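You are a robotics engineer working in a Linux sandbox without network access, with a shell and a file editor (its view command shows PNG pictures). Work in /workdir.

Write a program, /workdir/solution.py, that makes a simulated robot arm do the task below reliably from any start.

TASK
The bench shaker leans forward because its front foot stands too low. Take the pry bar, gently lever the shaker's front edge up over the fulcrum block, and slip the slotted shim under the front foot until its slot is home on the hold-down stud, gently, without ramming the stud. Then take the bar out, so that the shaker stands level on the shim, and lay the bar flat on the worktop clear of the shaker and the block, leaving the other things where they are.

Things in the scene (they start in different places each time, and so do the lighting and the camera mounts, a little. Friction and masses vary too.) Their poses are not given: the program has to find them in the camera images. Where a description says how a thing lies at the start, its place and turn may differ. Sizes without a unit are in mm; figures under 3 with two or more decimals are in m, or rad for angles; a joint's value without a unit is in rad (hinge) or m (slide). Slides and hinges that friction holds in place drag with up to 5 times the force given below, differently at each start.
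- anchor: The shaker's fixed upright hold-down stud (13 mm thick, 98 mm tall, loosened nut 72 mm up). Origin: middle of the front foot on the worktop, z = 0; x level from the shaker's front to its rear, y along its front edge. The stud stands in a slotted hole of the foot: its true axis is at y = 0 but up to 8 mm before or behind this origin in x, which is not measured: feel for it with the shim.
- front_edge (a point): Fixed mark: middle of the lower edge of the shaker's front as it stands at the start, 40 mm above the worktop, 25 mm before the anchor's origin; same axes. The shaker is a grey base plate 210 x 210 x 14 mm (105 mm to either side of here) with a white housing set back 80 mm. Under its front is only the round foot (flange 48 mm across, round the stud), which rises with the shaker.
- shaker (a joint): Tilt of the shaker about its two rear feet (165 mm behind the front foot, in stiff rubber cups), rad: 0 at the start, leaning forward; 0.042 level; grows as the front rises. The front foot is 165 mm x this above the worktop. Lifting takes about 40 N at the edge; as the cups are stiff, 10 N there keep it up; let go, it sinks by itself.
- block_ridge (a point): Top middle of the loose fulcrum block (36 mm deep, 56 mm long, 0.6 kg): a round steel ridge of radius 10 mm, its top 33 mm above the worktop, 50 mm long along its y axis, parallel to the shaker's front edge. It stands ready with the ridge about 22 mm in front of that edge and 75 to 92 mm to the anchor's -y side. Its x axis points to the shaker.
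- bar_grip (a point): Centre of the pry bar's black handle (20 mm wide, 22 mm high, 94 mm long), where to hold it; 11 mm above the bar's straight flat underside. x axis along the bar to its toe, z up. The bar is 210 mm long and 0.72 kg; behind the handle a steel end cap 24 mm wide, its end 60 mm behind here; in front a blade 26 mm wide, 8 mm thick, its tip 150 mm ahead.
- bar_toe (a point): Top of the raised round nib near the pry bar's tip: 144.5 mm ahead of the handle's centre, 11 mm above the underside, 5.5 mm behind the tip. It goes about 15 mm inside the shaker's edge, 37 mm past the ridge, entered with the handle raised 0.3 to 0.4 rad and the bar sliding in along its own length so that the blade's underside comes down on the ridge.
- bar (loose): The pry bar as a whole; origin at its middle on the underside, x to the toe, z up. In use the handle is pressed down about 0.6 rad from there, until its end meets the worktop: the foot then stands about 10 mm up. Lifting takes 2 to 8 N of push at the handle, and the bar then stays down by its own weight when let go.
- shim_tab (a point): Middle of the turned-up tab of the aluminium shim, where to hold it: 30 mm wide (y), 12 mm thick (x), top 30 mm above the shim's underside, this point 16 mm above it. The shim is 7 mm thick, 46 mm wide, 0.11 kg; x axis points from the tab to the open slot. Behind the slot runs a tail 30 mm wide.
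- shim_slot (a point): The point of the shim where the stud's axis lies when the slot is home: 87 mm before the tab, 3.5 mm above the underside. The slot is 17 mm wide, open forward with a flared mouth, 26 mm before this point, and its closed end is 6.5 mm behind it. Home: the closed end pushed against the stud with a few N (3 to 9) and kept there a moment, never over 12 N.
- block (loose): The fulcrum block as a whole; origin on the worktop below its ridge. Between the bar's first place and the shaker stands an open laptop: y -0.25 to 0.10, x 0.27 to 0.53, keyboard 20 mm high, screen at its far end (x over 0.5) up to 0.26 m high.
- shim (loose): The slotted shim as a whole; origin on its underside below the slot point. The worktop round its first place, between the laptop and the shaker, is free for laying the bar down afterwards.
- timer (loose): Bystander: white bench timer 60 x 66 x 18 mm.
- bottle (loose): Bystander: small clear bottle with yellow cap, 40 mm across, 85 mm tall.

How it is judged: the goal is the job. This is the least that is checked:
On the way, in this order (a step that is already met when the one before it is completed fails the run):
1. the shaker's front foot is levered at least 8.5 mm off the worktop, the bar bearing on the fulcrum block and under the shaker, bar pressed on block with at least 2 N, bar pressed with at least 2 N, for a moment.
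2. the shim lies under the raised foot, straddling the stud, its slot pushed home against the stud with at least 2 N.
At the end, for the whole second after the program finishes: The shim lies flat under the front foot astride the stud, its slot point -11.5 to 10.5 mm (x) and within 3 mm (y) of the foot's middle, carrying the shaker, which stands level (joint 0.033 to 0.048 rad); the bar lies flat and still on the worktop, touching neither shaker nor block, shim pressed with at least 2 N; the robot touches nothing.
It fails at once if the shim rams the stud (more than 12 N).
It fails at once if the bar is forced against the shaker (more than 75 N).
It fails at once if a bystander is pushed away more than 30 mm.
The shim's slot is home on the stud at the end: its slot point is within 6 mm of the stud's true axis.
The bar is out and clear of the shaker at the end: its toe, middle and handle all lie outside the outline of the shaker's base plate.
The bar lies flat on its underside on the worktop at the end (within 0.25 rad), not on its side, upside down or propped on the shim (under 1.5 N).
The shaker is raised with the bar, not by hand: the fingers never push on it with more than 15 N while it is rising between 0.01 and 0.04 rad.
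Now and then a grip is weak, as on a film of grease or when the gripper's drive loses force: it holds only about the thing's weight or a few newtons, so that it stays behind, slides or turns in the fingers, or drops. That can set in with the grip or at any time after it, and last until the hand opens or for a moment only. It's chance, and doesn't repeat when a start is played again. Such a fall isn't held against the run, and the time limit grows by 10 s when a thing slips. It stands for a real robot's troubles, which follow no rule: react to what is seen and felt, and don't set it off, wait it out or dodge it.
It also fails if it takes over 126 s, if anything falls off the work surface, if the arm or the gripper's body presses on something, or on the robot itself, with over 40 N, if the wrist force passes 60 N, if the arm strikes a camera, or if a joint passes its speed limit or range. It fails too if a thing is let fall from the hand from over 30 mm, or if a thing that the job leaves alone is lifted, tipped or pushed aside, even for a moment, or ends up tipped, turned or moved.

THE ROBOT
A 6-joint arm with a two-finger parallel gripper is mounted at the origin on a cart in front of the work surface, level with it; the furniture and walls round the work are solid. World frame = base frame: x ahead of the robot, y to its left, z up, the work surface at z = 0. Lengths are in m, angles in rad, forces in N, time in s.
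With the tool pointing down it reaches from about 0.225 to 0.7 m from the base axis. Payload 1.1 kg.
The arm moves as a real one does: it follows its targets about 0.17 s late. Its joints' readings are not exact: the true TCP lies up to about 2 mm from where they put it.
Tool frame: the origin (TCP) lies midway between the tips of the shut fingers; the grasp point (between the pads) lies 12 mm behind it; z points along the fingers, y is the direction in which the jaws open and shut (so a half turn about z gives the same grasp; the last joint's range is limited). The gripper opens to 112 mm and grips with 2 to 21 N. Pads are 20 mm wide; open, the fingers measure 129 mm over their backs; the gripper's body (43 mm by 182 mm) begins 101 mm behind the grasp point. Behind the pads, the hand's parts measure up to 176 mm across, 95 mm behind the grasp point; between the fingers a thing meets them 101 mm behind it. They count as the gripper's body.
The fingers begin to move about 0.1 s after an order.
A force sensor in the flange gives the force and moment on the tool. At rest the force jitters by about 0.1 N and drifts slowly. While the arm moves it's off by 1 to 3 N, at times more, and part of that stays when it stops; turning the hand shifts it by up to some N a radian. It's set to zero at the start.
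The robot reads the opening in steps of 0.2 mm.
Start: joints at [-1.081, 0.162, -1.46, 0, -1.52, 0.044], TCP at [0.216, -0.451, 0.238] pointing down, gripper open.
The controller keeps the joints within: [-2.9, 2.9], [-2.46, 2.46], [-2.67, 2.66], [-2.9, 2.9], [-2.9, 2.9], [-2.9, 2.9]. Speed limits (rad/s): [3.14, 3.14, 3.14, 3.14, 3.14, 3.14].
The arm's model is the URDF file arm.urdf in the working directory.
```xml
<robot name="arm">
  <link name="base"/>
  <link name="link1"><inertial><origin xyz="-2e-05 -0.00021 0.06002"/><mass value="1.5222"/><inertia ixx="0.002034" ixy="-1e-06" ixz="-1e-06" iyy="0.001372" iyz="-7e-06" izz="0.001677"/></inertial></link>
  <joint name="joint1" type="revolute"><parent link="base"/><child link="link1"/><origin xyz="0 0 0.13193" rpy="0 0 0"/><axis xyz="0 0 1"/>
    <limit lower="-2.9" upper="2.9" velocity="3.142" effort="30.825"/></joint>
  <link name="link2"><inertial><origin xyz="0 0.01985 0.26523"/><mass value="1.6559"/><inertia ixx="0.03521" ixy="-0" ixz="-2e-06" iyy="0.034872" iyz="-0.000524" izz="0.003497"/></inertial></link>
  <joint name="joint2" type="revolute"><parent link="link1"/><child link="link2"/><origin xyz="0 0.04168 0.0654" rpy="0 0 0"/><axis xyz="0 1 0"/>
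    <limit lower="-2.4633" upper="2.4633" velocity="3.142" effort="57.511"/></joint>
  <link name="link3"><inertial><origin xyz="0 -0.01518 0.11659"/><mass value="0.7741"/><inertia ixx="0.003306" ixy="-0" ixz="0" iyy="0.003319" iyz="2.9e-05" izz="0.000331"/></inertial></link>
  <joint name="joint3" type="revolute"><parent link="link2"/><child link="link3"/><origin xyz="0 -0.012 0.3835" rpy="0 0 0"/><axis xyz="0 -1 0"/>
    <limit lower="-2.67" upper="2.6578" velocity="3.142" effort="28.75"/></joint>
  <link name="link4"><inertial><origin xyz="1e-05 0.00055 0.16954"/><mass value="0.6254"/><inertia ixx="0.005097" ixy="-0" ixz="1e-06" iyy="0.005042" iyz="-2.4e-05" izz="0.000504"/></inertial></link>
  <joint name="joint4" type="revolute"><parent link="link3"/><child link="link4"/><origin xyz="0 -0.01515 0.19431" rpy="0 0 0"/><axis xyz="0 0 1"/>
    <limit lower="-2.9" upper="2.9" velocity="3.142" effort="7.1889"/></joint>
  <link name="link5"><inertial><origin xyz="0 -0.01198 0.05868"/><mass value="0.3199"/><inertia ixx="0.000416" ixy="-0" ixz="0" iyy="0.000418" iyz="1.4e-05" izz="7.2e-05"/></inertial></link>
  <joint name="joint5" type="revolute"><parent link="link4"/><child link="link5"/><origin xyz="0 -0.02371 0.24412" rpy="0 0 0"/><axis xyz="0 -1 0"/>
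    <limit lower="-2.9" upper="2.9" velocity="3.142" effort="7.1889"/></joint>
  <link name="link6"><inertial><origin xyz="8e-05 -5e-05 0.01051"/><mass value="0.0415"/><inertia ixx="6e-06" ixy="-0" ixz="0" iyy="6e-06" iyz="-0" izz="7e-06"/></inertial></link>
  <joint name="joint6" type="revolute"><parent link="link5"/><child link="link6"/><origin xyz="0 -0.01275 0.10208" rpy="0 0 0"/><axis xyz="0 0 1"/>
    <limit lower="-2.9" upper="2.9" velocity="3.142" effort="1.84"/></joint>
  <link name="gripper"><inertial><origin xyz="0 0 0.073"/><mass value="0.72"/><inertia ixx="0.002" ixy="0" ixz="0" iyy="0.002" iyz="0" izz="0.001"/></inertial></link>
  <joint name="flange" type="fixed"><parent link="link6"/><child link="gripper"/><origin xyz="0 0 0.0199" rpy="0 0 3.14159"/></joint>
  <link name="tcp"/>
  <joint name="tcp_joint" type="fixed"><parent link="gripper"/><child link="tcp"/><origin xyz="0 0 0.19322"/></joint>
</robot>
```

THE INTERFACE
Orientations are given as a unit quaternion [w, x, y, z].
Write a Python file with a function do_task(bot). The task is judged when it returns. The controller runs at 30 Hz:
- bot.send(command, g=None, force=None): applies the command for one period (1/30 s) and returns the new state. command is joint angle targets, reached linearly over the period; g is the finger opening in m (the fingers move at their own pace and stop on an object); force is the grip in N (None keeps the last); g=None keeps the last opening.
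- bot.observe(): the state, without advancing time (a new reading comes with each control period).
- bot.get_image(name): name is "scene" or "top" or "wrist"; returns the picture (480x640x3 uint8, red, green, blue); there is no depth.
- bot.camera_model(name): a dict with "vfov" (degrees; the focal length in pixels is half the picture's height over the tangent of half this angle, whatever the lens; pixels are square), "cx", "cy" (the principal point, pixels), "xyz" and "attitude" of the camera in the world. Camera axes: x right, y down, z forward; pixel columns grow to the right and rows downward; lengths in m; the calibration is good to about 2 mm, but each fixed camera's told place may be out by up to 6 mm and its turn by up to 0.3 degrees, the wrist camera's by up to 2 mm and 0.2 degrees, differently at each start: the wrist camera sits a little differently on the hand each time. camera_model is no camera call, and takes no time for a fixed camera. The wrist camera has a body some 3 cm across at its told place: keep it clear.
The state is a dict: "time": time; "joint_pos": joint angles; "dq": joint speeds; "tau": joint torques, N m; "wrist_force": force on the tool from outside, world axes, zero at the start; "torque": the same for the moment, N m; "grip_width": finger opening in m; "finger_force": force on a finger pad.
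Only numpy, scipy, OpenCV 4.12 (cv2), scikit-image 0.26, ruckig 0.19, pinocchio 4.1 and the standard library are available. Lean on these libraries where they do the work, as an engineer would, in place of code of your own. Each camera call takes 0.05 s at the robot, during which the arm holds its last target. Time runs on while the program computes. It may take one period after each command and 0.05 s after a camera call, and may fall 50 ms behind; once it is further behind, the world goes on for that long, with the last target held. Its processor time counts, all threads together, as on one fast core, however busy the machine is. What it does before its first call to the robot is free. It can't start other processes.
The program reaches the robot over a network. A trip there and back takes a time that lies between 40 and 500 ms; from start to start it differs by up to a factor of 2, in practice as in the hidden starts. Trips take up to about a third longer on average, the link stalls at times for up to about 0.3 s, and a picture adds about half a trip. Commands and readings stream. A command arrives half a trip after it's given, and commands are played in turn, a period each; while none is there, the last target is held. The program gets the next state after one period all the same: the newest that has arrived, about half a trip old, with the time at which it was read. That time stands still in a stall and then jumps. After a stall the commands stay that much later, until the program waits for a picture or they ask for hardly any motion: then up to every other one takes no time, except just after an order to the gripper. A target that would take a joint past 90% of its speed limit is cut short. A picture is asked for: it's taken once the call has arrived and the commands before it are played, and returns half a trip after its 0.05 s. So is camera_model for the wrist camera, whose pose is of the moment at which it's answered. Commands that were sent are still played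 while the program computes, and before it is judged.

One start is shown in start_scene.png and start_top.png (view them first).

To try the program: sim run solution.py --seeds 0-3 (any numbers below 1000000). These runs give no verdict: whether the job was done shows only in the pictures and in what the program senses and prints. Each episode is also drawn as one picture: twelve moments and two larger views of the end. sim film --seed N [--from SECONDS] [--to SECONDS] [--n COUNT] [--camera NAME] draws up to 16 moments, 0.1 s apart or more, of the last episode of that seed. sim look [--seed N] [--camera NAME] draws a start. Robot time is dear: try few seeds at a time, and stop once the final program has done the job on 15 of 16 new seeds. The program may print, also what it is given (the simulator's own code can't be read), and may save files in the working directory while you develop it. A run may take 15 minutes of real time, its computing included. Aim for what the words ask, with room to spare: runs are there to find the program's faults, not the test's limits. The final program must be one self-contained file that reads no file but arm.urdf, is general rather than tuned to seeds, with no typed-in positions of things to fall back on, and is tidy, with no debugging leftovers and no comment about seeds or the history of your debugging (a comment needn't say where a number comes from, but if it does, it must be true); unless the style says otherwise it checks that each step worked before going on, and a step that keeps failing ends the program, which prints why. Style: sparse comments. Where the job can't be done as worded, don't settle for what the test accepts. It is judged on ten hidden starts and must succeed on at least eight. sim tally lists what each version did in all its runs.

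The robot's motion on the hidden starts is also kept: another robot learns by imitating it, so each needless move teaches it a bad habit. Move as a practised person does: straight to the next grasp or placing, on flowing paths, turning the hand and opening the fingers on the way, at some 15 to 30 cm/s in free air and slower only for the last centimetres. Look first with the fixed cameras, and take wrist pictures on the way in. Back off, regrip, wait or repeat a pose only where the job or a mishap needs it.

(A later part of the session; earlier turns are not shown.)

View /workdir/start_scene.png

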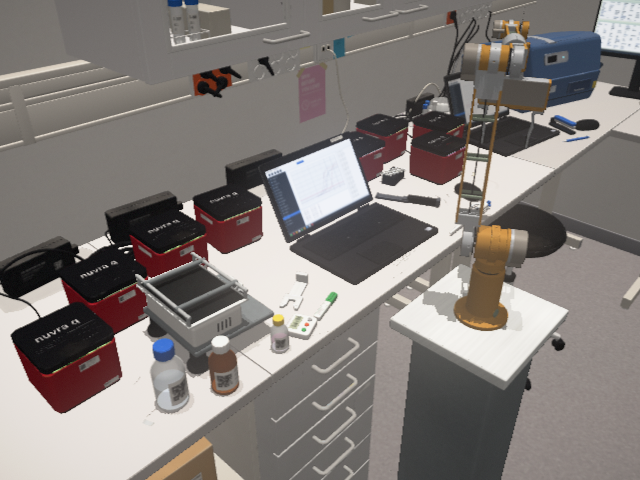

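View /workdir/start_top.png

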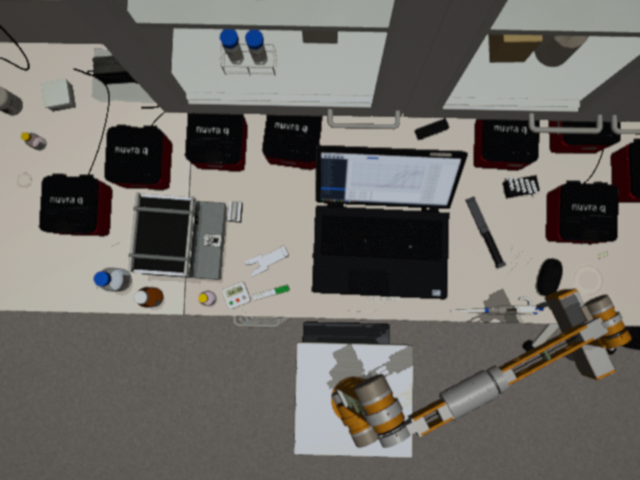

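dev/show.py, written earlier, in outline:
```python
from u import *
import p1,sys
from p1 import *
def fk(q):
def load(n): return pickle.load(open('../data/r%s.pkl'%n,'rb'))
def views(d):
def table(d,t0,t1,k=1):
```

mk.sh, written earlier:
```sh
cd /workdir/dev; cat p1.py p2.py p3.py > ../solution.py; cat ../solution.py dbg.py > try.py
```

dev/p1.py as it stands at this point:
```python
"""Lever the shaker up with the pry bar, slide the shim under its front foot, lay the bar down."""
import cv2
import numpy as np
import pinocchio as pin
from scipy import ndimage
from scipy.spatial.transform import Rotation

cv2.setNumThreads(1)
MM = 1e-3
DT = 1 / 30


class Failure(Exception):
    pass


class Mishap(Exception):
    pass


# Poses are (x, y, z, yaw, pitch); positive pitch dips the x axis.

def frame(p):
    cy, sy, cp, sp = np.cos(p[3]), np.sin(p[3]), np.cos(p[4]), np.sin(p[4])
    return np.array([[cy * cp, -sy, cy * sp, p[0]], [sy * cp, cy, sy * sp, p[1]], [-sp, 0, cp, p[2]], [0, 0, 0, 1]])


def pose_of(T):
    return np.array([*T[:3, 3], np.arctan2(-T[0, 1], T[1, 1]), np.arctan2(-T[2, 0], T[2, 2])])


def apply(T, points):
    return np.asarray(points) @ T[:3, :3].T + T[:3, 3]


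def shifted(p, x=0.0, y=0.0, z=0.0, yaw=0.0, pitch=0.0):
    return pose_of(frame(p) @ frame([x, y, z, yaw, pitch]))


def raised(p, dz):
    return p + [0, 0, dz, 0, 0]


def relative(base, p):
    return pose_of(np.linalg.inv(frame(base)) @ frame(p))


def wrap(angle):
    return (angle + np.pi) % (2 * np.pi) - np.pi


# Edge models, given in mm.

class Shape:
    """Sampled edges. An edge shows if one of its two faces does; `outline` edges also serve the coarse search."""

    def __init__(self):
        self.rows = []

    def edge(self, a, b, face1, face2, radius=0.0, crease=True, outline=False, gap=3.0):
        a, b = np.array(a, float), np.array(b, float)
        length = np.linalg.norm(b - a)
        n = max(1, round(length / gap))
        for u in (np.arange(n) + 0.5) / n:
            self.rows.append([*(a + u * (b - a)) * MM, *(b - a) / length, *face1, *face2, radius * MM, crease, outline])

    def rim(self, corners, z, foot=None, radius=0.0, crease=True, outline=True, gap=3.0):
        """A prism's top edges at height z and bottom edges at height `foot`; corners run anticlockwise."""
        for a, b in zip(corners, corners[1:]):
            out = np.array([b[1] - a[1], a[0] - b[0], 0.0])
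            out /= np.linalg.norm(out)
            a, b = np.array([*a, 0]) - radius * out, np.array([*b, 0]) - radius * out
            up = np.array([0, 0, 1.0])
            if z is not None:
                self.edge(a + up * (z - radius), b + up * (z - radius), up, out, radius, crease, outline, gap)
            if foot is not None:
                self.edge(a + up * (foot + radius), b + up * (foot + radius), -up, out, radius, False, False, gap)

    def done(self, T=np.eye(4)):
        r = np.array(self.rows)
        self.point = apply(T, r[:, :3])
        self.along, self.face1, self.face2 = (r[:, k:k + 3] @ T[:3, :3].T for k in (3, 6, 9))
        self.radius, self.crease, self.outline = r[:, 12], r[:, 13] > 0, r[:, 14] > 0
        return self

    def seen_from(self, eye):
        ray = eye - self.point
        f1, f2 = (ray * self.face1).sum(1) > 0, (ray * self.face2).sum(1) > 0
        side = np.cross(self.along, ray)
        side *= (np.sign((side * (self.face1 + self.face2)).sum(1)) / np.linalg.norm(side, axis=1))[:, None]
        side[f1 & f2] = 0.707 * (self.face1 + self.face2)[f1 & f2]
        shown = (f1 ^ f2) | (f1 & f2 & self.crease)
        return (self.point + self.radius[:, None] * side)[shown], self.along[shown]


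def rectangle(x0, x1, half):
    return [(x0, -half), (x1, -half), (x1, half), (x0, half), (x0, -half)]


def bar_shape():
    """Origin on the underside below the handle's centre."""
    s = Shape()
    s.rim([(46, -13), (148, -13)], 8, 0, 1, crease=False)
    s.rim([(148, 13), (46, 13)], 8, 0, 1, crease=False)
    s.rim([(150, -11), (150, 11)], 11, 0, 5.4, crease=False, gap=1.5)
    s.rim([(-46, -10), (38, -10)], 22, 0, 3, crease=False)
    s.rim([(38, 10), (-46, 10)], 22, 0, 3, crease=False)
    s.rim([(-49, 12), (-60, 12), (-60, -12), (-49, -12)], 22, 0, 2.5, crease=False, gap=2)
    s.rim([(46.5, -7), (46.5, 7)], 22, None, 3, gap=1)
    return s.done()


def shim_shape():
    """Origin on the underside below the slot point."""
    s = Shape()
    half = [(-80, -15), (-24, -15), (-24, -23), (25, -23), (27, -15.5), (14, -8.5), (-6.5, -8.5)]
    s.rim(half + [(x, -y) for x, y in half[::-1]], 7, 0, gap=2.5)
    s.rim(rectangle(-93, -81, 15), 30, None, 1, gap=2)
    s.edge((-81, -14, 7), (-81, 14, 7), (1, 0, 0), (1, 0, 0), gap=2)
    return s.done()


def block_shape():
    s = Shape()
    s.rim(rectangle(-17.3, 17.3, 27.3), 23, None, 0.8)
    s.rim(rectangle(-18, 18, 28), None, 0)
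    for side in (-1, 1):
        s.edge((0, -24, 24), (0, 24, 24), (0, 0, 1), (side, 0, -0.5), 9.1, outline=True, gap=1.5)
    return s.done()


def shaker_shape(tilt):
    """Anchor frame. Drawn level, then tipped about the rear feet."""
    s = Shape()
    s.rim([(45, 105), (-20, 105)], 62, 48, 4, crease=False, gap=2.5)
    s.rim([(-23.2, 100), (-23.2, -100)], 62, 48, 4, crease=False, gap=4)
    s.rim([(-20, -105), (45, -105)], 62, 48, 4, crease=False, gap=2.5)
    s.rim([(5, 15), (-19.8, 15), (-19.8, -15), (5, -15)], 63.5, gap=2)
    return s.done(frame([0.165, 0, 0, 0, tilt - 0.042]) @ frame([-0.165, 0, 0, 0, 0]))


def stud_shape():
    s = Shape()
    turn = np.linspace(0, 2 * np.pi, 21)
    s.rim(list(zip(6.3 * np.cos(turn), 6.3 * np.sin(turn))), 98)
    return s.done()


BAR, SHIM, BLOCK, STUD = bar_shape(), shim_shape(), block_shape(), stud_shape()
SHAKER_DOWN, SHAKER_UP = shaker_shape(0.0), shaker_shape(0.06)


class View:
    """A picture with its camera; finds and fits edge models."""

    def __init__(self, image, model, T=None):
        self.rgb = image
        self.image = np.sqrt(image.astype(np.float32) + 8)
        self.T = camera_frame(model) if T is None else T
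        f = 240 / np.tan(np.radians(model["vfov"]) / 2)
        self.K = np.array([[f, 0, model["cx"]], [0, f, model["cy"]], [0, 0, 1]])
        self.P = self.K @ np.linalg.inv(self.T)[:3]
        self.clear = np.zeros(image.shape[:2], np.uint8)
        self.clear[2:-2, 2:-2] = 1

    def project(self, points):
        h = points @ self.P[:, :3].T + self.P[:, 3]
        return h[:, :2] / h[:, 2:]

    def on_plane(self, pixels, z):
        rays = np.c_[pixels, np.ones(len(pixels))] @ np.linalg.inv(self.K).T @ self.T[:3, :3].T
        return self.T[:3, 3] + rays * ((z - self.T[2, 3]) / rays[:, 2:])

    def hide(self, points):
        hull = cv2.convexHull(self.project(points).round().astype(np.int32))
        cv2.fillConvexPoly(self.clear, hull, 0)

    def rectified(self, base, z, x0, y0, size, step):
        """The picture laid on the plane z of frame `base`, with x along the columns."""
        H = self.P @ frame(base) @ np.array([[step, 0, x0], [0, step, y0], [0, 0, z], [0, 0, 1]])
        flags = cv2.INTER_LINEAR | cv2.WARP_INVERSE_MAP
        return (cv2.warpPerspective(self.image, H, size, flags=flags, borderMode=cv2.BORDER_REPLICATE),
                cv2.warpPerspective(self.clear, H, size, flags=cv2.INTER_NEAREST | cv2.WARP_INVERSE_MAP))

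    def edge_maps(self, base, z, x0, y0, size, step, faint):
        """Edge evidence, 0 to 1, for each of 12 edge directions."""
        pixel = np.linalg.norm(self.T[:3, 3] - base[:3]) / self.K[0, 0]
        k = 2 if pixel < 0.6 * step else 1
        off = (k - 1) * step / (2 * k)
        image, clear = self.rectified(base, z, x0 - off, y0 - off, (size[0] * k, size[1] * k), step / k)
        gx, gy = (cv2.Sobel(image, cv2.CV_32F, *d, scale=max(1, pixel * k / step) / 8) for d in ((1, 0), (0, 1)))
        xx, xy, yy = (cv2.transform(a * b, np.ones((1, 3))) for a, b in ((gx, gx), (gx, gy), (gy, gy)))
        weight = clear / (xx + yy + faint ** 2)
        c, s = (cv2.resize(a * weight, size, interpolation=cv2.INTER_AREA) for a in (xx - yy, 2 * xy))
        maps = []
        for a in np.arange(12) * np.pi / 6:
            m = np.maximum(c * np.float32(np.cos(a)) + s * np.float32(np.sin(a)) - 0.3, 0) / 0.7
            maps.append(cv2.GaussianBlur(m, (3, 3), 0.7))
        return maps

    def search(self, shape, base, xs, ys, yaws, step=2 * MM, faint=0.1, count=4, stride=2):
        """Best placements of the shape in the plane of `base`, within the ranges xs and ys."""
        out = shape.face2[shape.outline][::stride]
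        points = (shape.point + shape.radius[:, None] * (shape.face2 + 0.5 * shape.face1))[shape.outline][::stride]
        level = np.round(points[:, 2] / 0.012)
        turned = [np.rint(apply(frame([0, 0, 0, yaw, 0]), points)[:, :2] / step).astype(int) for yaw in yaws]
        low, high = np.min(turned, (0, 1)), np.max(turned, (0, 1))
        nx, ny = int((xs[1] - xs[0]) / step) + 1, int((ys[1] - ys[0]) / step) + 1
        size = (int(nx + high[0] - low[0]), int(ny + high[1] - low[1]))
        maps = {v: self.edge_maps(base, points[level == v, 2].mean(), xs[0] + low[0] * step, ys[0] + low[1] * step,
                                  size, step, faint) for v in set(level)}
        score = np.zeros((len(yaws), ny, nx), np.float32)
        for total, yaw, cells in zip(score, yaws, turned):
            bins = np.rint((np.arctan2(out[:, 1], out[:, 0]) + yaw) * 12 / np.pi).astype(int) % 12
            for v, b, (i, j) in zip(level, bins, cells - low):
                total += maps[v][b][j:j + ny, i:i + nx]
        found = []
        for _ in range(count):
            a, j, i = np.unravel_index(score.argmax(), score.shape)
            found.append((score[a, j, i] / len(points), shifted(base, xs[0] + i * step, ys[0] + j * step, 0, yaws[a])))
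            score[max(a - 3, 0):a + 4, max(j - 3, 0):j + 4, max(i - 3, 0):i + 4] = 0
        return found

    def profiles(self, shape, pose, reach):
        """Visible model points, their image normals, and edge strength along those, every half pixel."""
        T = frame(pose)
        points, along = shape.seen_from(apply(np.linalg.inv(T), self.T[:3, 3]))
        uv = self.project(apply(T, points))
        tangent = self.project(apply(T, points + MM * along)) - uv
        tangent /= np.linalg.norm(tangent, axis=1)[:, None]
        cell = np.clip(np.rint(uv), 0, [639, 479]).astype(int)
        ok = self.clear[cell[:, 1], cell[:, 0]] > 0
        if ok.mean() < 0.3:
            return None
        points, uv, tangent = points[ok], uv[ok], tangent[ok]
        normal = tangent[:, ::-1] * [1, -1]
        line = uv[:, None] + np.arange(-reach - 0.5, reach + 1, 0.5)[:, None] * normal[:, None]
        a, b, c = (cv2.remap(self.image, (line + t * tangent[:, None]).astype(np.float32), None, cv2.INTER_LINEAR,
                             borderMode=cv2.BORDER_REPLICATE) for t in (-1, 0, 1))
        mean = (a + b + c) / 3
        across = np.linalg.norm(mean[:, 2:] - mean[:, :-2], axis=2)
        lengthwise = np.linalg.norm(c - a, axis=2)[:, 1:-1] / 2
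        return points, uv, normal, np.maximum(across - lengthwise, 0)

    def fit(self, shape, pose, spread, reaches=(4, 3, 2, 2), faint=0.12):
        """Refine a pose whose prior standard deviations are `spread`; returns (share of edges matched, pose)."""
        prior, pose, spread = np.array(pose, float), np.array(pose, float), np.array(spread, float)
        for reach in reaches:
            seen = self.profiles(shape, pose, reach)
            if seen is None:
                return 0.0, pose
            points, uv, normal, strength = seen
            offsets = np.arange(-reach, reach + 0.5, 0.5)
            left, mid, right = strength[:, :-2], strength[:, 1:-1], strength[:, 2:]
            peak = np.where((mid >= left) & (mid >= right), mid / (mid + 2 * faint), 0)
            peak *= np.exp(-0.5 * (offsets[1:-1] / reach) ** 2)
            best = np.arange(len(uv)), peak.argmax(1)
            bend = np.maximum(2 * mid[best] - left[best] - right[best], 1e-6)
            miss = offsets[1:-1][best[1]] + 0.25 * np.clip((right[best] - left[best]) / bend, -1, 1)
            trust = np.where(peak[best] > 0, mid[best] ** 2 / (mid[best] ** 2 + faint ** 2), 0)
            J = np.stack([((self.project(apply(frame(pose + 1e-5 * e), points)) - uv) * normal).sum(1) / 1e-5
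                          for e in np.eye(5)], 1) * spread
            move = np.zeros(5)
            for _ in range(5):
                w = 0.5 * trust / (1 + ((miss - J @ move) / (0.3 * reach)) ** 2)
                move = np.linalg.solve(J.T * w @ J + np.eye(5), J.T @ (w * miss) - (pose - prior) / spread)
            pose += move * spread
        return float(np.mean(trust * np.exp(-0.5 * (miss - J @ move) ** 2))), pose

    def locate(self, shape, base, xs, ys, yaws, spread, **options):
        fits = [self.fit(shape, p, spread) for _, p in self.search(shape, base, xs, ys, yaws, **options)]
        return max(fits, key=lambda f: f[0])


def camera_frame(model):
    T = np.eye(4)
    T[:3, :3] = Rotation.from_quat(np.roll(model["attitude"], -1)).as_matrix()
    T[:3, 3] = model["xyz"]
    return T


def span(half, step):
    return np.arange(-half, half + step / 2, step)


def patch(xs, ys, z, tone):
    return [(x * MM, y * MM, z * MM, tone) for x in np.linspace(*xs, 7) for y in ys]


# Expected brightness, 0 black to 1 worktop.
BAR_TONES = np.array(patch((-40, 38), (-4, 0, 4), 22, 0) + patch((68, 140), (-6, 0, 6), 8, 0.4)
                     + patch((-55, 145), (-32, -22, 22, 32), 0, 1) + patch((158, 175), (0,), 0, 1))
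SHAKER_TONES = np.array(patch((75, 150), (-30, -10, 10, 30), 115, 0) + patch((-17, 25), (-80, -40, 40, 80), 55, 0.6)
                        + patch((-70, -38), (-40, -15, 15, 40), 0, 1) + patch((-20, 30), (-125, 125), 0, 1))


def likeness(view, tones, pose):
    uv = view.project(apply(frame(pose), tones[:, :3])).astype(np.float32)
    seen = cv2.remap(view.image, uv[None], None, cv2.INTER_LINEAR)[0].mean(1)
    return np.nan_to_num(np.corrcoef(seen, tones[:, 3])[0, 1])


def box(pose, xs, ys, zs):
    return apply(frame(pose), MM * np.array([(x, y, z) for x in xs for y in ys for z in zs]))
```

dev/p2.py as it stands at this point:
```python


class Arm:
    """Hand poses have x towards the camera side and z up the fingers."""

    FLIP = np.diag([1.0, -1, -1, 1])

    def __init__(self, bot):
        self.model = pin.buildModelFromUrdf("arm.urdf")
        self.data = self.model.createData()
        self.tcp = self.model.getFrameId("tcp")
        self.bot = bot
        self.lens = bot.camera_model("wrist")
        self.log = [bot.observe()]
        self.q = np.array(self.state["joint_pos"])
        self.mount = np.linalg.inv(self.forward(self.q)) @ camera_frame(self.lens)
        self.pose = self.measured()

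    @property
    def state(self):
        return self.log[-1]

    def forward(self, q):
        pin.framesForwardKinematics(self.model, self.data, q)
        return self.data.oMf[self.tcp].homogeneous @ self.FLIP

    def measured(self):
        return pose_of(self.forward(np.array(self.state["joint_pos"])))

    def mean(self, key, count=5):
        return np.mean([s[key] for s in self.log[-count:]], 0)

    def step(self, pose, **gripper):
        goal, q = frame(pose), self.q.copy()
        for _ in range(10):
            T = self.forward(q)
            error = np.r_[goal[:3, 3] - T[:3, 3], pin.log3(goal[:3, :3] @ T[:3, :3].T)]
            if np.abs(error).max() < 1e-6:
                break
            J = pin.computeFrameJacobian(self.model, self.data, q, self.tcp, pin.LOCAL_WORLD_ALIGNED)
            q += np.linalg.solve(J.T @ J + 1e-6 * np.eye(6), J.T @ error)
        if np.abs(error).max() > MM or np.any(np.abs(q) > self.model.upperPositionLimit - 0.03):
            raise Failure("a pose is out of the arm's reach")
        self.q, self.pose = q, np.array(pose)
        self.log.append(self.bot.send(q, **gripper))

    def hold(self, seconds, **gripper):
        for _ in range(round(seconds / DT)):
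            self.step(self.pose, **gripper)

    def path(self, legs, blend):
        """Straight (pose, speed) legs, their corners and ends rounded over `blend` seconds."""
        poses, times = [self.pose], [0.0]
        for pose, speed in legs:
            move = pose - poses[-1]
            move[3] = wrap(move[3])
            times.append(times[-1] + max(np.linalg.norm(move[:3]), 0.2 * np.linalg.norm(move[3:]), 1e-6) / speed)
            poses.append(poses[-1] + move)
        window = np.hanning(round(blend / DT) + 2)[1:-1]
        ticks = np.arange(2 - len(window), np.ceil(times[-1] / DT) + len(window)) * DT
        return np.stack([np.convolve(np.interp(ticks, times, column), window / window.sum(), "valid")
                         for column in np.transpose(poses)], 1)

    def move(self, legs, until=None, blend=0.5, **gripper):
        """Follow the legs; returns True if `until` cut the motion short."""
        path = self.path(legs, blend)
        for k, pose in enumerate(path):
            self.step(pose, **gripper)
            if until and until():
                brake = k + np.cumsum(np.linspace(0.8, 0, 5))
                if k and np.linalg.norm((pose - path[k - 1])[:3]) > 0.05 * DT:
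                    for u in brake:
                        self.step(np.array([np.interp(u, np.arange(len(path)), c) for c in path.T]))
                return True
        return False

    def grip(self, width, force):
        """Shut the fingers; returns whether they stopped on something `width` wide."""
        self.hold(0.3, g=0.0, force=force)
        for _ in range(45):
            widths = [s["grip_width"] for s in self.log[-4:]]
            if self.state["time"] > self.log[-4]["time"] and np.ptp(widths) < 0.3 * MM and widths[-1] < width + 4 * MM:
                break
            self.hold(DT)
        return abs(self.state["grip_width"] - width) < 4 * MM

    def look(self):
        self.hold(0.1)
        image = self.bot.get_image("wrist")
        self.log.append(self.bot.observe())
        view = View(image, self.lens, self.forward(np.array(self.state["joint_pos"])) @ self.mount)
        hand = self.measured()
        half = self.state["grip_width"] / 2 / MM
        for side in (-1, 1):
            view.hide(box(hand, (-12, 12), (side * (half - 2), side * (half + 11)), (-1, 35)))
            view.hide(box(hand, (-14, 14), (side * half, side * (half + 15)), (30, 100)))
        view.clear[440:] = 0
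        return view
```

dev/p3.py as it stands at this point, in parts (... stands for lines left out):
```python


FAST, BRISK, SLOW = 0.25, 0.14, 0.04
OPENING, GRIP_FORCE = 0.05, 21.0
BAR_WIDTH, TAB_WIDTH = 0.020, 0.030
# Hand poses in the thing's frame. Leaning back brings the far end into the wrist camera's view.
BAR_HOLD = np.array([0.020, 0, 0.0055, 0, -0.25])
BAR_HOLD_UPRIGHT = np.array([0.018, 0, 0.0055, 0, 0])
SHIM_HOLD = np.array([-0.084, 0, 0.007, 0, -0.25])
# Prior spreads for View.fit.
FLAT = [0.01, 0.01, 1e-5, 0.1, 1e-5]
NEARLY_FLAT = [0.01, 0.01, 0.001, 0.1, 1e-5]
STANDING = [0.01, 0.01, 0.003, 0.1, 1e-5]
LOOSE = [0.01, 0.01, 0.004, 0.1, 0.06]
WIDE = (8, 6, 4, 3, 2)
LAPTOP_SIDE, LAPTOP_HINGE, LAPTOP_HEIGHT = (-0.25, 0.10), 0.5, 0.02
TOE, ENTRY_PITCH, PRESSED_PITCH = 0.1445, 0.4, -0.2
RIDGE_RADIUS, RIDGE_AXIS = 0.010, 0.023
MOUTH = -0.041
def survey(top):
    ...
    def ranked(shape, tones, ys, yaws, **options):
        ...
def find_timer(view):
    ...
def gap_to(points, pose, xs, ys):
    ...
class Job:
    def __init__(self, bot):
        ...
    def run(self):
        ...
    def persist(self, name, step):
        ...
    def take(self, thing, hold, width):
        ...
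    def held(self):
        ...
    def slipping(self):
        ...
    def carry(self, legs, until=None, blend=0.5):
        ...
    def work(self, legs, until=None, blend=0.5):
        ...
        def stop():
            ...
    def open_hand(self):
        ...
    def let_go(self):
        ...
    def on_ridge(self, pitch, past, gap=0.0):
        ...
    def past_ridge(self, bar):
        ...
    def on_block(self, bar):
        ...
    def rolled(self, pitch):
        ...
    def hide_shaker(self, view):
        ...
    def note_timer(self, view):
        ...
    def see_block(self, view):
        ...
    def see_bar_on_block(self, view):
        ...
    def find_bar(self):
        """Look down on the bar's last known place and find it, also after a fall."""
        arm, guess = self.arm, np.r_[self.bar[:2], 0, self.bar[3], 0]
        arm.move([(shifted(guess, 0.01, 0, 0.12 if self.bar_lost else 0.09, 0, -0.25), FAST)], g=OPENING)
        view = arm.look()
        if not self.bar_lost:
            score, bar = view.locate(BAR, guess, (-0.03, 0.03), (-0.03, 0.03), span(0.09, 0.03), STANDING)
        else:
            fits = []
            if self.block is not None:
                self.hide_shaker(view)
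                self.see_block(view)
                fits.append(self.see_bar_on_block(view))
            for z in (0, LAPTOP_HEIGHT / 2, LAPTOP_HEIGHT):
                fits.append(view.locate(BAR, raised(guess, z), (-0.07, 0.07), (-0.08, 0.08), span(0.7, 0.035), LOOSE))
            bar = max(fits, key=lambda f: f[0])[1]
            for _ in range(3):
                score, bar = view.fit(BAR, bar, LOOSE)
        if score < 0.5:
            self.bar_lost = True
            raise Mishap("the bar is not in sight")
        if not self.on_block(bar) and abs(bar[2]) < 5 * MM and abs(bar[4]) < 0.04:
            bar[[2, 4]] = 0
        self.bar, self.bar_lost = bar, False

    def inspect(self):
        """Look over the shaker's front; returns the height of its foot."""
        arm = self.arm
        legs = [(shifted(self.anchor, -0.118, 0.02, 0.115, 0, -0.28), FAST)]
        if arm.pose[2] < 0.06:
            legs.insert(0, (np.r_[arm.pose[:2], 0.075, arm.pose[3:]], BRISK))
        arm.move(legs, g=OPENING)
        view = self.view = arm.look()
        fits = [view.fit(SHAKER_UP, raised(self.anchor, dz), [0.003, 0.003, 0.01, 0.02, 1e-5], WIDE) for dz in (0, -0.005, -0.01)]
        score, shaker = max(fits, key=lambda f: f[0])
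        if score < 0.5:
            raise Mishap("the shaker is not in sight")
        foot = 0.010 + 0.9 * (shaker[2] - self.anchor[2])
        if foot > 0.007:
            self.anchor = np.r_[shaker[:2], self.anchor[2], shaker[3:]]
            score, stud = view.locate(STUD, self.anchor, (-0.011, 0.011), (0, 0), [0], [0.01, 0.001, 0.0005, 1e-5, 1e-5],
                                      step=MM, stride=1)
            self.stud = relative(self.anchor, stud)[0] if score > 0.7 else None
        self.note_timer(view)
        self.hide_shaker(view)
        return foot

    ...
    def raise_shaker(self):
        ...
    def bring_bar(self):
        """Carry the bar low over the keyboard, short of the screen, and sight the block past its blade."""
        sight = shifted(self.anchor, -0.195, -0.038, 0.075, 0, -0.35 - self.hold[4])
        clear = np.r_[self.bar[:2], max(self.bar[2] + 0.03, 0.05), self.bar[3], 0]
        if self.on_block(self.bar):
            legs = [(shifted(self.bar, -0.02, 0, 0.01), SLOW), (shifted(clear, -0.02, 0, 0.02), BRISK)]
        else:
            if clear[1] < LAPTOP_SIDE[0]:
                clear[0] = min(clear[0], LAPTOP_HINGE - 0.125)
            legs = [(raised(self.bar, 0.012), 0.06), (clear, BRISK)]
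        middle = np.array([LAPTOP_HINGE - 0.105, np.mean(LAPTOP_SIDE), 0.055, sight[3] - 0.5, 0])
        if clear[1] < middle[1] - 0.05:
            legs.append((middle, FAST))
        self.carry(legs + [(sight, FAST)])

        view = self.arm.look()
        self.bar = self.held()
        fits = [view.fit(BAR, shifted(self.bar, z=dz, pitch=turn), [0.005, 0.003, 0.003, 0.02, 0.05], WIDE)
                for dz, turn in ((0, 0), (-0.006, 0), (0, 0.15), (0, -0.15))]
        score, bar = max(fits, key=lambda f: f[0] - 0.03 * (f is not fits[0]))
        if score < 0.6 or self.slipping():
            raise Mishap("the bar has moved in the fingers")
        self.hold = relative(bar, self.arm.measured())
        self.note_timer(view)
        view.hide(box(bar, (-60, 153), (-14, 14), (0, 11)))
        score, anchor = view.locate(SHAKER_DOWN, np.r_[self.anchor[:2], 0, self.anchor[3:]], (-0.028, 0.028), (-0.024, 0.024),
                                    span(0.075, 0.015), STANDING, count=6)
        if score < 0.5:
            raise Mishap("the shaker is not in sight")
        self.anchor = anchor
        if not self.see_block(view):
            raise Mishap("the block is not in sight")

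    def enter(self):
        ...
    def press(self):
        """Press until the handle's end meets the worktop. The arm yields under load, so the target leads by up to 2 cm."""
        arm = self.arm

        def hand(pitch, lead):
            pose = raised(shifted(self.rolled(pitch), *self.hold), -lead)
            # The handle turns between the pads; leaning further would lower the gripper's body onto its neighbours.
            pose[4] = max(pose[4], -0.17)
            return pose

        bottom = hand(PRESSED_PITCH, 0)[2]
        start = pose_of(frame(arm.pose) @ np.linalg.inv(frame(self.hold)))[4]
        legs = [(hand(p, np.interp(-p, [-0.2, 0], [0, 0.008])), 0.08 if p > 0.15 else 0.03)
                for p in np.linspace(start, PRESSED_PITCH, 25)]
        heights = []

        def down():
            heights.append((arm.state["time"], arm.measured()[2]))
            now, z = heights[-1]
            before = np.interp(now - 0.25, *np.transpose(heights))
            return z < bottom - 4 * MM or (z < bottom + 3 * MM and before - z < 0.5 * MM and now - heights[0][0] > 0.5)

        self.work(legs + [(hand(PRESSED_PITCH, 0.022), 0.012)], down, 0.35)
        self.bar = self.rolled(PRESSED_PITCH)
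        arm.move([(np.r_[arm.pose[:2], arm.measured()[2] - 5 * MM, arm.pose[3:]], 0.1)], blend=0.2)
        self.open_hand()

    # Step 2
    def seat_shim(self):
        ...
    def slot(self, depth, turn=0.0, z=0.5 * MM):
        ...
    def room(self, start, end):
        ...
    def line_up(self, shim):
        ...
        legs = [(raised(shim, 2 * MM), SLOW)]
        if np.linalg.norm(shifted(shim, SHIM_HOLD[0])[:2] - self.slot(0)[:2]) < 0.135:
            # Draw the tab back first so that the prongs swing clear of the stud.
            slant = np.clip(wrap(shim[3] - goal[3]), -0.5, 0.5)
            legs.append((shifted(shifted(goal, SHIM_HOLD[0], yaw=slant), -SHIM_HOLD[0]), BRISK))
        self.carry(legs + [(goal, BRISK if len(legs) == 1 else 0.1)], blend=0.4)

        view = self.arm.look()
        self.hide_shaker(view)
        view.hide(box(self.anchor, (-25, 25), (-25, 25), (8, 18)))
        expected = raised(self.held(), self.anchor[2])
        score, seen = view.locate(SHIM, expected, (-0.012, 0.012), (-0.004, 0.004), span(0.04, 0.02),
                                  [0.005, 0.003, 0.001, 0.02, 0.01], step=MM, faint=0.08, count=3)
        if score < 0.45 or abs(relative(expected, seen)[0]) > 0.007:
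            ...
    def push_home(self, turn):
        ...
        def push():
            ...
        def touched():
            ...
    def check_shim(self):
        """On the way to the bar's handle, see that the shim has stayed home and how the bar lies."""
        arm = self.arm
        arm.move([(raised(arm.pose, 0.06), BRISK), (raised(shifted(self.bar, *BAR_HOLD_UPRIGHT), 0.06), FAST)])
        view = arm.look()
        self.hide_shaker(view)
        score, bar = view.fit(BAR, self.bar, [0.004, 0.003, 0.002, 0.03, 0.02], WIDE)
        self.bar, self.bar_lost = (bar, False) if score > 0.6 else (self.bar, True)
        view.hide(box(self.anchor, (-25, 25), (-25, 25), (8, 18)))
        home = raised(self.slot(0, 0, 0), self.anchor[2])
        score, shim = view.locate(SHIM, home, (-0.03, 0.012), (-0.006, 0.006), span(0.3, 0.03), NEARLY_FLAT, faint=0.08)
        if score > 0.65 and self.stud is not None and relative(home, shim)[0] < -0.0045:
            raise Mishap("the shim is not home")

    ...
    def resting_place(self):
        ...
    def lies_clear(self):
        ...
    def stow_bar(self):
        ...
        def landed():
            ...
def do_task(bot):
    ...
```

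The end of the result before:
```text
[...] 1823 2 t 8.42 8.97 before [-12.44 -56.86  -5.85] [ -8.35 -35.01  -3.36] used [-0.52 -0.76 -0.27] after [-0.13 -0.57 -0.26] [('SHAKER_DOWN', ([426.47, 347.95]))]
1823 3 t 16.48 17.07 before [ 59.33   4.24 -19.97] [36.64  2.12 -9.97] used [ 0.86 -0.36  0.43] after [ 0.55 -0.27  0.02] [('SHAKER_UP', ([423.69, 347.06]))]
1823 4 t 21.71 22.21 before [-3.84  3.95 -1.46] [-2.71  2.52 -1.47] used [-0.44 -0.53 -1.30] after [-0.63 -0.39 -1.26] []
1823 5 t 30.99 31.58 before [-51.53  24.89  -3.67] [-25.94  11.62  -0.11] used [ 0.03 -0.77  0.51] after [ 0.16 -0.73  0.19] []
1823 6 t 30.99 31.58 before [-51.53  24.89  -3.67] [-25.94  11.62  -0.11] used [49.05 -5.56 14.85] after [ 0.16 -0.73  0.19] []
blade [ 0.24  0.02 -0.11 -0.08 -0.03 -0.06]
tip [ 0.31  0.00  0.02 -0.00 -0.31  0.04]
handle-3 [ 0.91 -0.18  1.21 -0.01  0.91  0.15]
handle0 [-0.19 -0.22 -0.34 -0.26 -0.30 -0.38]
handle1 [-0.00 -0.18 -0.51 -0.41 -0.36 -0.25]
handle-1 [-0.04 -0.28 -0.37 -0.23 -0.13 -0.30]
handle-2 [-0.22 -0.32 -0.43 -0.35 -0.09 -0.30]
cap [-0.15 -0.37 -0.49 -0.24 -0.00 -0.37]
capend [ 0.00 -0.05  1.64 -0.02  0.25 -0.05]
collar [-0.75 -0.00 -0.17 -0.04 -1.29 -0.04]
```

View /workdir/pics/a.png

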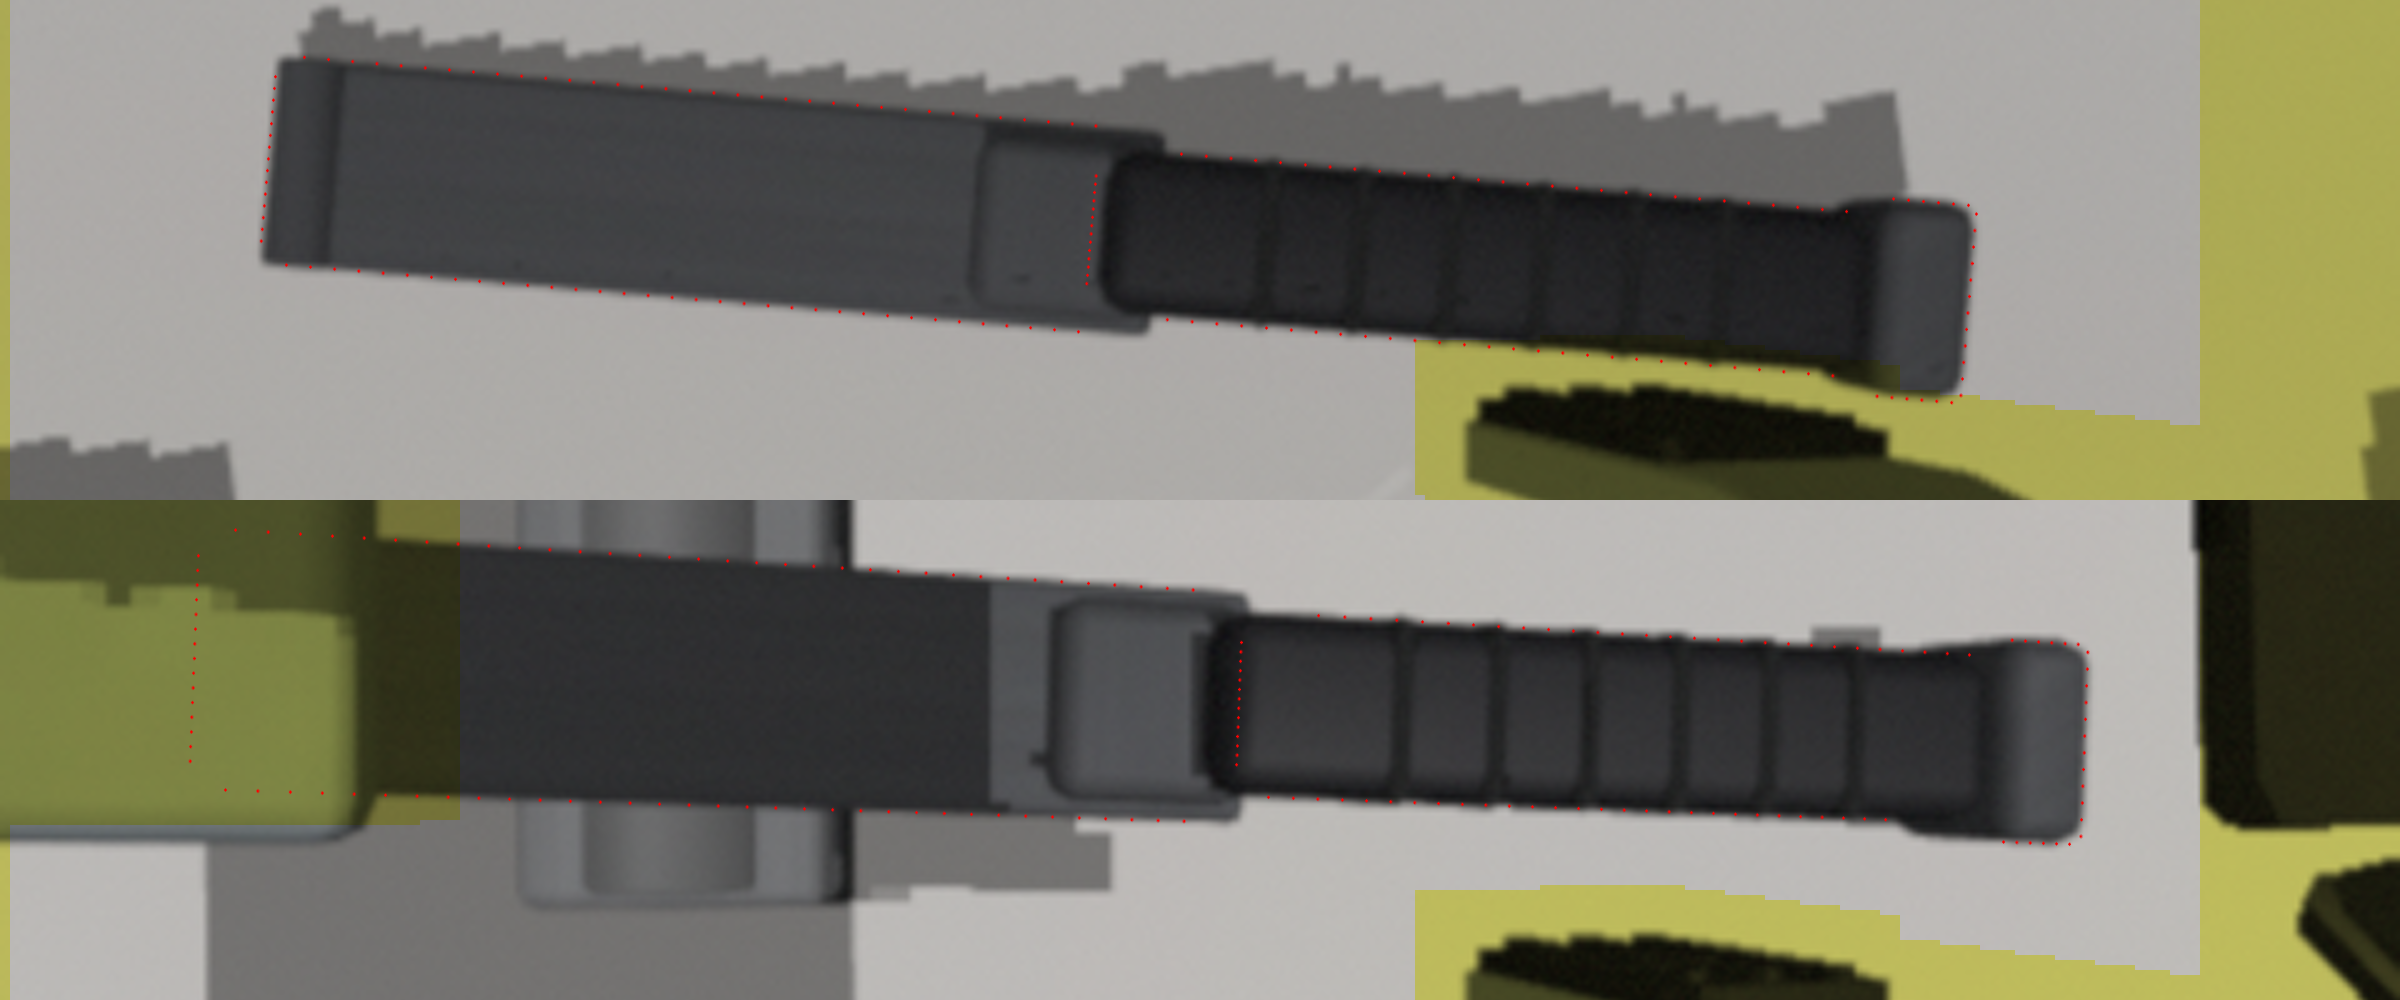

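```bash
cd /workdir/dev; cat > ed.py <<'E'
def rep(f,*pairs):
    s=open(f).read()
    for a,b in zip(pairs[::2],pairs[1::2]):
        assert s.count(a)==1,(s.count(a),a)
        s=s.replace(a,b)
    open(f,'w').write(s)
E
python3 - <<'E'
from ed import rep
rep('p1.py',
'''    s.rim([(-46, -10), (38, -10)], 22, 0, 3, crease=False)
    s.rim([(38, 10), (-46, 10)], 22, 0, 3, crease=False)
    s.rim([(-49, 12), (-60, 12), (-60, -12), (-49, -12)], 22, 0, 2.5, crease=False, gap=2)
    s.rim([(46.5, -7), (46.5, 7)], 22, None, 3, gap=1)
''','''    s.rim([(-40, -9.7), (38, -9.7)], 22, 0, 3, crease=False)
    s.rim([(38, 9.7), (-40, 9.7)], 22, 0, 3, crease=False)
    s.rim([(-49, 11.7), (-60, 11.7), (-60, -11.7), (-49, -11.7)], 22, 0, 2.5, crease=False, gap=2)
    s.rim([(45.7, -7), (45.7, 7)], 22, None, 3, gap=1.5)
    s.rim([(61.5, -8), (61.5, 8)], 16, None, 1, gap=2)
''')
rep('p2.py','''    def look(self):
        self.hold(0.1)
''','''    def look(self, settled=0.02):
        """A wrist picture, asked for once the hand is within `settled` of its target."""
        for k in range(24):
            error = relative(self.pose, self.measured())
            if k >= 4 and np.linalg.norm(error[:3]) + 0.2 * np.linalg.norm(error[3:]) < settled:
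                break
            self.hold(DT)
''')
rep('p3.py',
'0.020, 0, 0.0055, 0','0.020, 0, 0.006, 0','0.018, 0, 0.0055, 0','0.018, 0, 0.006, 0',
'''        view = arm.look()
        if not self.bar_lost:
            score, bar = view.locate(BAR, guess, (-0.03, 0.03), (-0.03, 0.03), span(0.09, 0.03), STANDING)
''','''        view = arm.look(0.005 if self.bar_lost else 0.02)
        if not self.bar_lost:
            score, bar = view.locate(BAR, guess, (-0.03, 0.03), (-0.03, 0.03), span(0.09, 0.03), STANDING)
            if score > 0.5 and self.block is None:
                # Part of the top camera's error at the bar carries over to the shaker.
                self.anchor = self.top_anchor + np.r_[0.5 * (bar - guess)[:2], 0, 0, 0]
''',
'view = self.view = arm.look()','view = self.view = arm.look(0.003)',
'''        view = self.arm.look()
        self.bar = self.held()''','''        view = self.arm.look(0.005)
        self.bar = self.held()''',
'-0.195, -0.038, 0.075, 0, -0.35 - self.hold[4])','-0.19, -0.038, 0.078, 0, max(-0.41 - self.hold[4], -0.3))',
'''            pose = raised(shifted(self.rolled(pitch), *self.hold), -lead)
''','''            pose = shifted(self.rolled(pitch), *self.hold)
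            pose[:3] -= lead * np.r_[0.4 * pose[:2] / np.linalg.norm(pose[:2]), 1]
''',
'max(pose[4], -0.17)','max(pose[4], -0.16)',
"The arm yields under load, so the target leads by up to 2 cm.","The arm yields up and outwards, so the target leads it.",
'np.interp(-p, [-0.2, 0], [0, 0.008])','np.interp(-p, [-0.2, 0], [0, 0.010])',
'z < bottom - 4 * MM or','z < bottom - 8 * MM or',
'hand(PRESSED_PITCH, 0.022), 0.012)','hand(PRESSED_PITCH, 0.034), 0.012)',
'arm.move([(np.r_[arm.pose[:2], arm.measured()[2] - 5 * MM, arm.pose[3:]], 0.1)], blend=0.2)',
'arm.move([(np.r_[hand(PRESSED_PITCH, 0.003)[:2], arm.measured()[2] - 3 * MM, arm.pose[3:]], 0.1)], blend=0.2)',
'''        score, bar = view.fit(BAR, self.bar, [0.004, 0.003, 0.002, 0.03, 0.02], WIDE)
''','''        score, bar = view.locate(BAR, self.bar, (-0.012, 0.012), (-0.016, 0.016), span(0.12, 0.03), [0.01, 0.01, 0.001, 0.1, 0.005])
''',
'''        view = arm.look()
        self.hide_shaker(view)
        score, bar = view.locate''','''        view = arm.look(0.012)
        self.hide_shaker(view)
        score, bar = view.locate''',
'''        view = self.arm.look()
        self.hide_shaker(view)''','''        view = self.arm.look(np.inf)
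        self.hide_shaker(view)''',
)
E
cat > st.py <<'E'
from show import *
np.set_printoptions(precision=1,suppress=True,linewidth=220,floatmode='fixed')
for n in sys.argv[1:]:
    d=load(n); L=d['log']; t=np.array([s['time'] for q,s in L]); F=np.array([s['wrist_force'] for q,s in L]); m=d['marks']; out=[n]
    from scipy.ndimage import uniform_filter1d
    Fs=uniform_filter1d(F,3,axis=0); import show; show.F=show.M.getFrameId('tcp')
    def seg(k,last=-1):
        i=[i for i,x in enumerate(m) if x[0]==k]
        if not i: return None
        i=i[last]; return (t>=m[i][1])&(t<=(m[i+1][1]+.25 if i+1<len(m) else 999))
    w=seg('enter')
    if w is not None: out+=['enter',np.ptp(Fs[w],axis=0)]
    w=seg('press')
    if w is not None:
        i=np.where(w)[0]; k=i[Fs[w,2].argmax()]; c,h=fk(L[k-6][0]),fk(L[k][1]['joint_pos']); out+=['press',Fs[k]-Fs[k+25],'z %.1f lead %.1f'%(h[2]*1e3,(h-c)[2]*1e3)]
    w=seg('push_home')
    if w is not None:
        i=np.where(w)[0]; D_=Fs[w]-F[i[1:8]].mean(0); out+=['push',D_[-6],'max %.1f'%np.linalg.norm(D_[:,:2],axis=1).max(),'%.1fs'%(t[i[-1]]-t[i[0]])]
    A=[p for j,nm,p in d['shown'] if 'SHAK' in nm]
    if len(A)>1: out+=['dA',(A[-1]-A[0])[:4]*1e3]
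    print(*out)
E
sh mk.sh; cd ..; sim run dev/try.py --seeds 1-4 | tee /tmp/o; cd dev; python3 st.py $(grep -o 'data/r[0-9]*' /tmp/o | cut -c7-)
```

```text
seed 1: ran (48.33 s, 0.47 s of it while the program computed)
  peaks (forces smoothed over 0.04 s; joint_speed as a share of its limit): {'wrist_N': 24.43, 'joint_speed': 0.41}
  printed:
    29.7 s, seating the shim: the shim would not take a steady push
    Done: the shim is home under the foot and the bar lies clear.
    data/r1940.pkl foot=10.3 stud=-1.1 turn=0.0 home=[0.3265 1.3526 0.3257]
    1bar:0.92 2bar:0.89 2shak:0.95 2bloc:0.90 3shak:0.88 3stud:0.86 3shim:0.91 4shim:0.84 5shak:0.88 5stud:0.84 5shim:0.75 6bar:0.80 6shim:0.85 7bar:0.95
seed 2: ran (37.63 s, 0.47 s of it while the program computed)
  peaks (forces smoothed over 0.04 s; joint_speed as a share of its limit): {'wrist_N': 24.26, 'joint_speed': 0.39}
  printed:
    Done: the shim is home under the foot and the bar lies clear.
    data/r1945.pkl foot=10.2 stud=3.2 turn=0.0 home=[-0.3213 -0.9618 -3.3534]
    1bar:0.94 2bar:0.83 2shak:0.89 2bloc:0.84 3shak:0.88 3stud:0.95 3shim:0.81 4shim:0.84 5bar:0.82 5shim:0.87 6bar:0.95
seed 3: ran (38.14 s, 0.41 s of it while the program computed)
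  peaks (forces smoothed over 0.04 s; joint_speed as a share of its limit): {'wrist_N': 24.98, 'joint_speed': 0.43}
  printed:
    Done: the shim is home under the foot and the bar lies clear.
    data/r1943.pkl foot=10.3 stud=-4.8 turn=0.0 home=[-0.4564 -0.9803 -3.6399]
    1bar:0.94 2bar:0.89 2shak:0.96 2bloc:0.89 3shak:0.88 3stud:0.92 3shim:0.83 4shim:0.87 5bar:0.85 5shim:0.89 6bar:0.94
seed 4: ran (39.28 s, 0.46 s of it while the program computed)
  peaks (forces smoothed over 0.04 s; joint_speed as a share of its limit): {'wrist_N': 25.09, 'joint_speed': 0.34}
  printed:
    Done: the shim is home under the foot and the bar lies clear.
    data/r1944.pkl foot=10.2 stud=3.2 turn=0.0 home=[-0.5281 -0.9971 -3.9818]
    1bar:0.96 2bar:0.88 2shak:0.92 2bloc:0.91 3shak:0.89 3stud:0.85 3shim:0.79 4shim:0.88 5bar:0.83 5shim:0.85 6bar:0.93
seed 1 drawn, picture: /workdir/pics/film_43_1.png
seed 2 drawn, picture: /workdir/pics/film_43_2.png
seed 3 drawn, picture: /workdir/pics/film_43_3.png
seed 4 drawn, picture: /workdir/pics/film_43_4.png
4 run
1940 enter [1.7 3.5 3.1] press [-4.9 -2.5 24.8] z 19.1 lead 13.3 push [ 2.1 -5.4  0.3] max 5.9 2.3s dA [ 0.4  0.6  0.4 -1.1]
1945 enter [1.8 2.3 1.5] press [-4.6 -2.7 23.4] z 19.0 lead 11.9 push [ 0.1 -6.4  2.3] max 6.4 4.9s dA [ 0.0 -0.1  0.2 -1.0]
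1943 enter [1.9 1.9 1.5] press [-5.5 -2.4 24.1] z 18.9 lead 5.3 push [ 0.5 -6.0  1.7] max 6.1 5.0s dA [ 0.2  0.4  0.4 -1.7]
1944 enter [1.9 2.8 1.6] press [-3.9 -4.0 25.7] z 19.2 lead 7.3 push [-0.2 -5.8  2.4] max 5.9 4.8s dA [ 0.1  0.4  0.2 -0.1]
```

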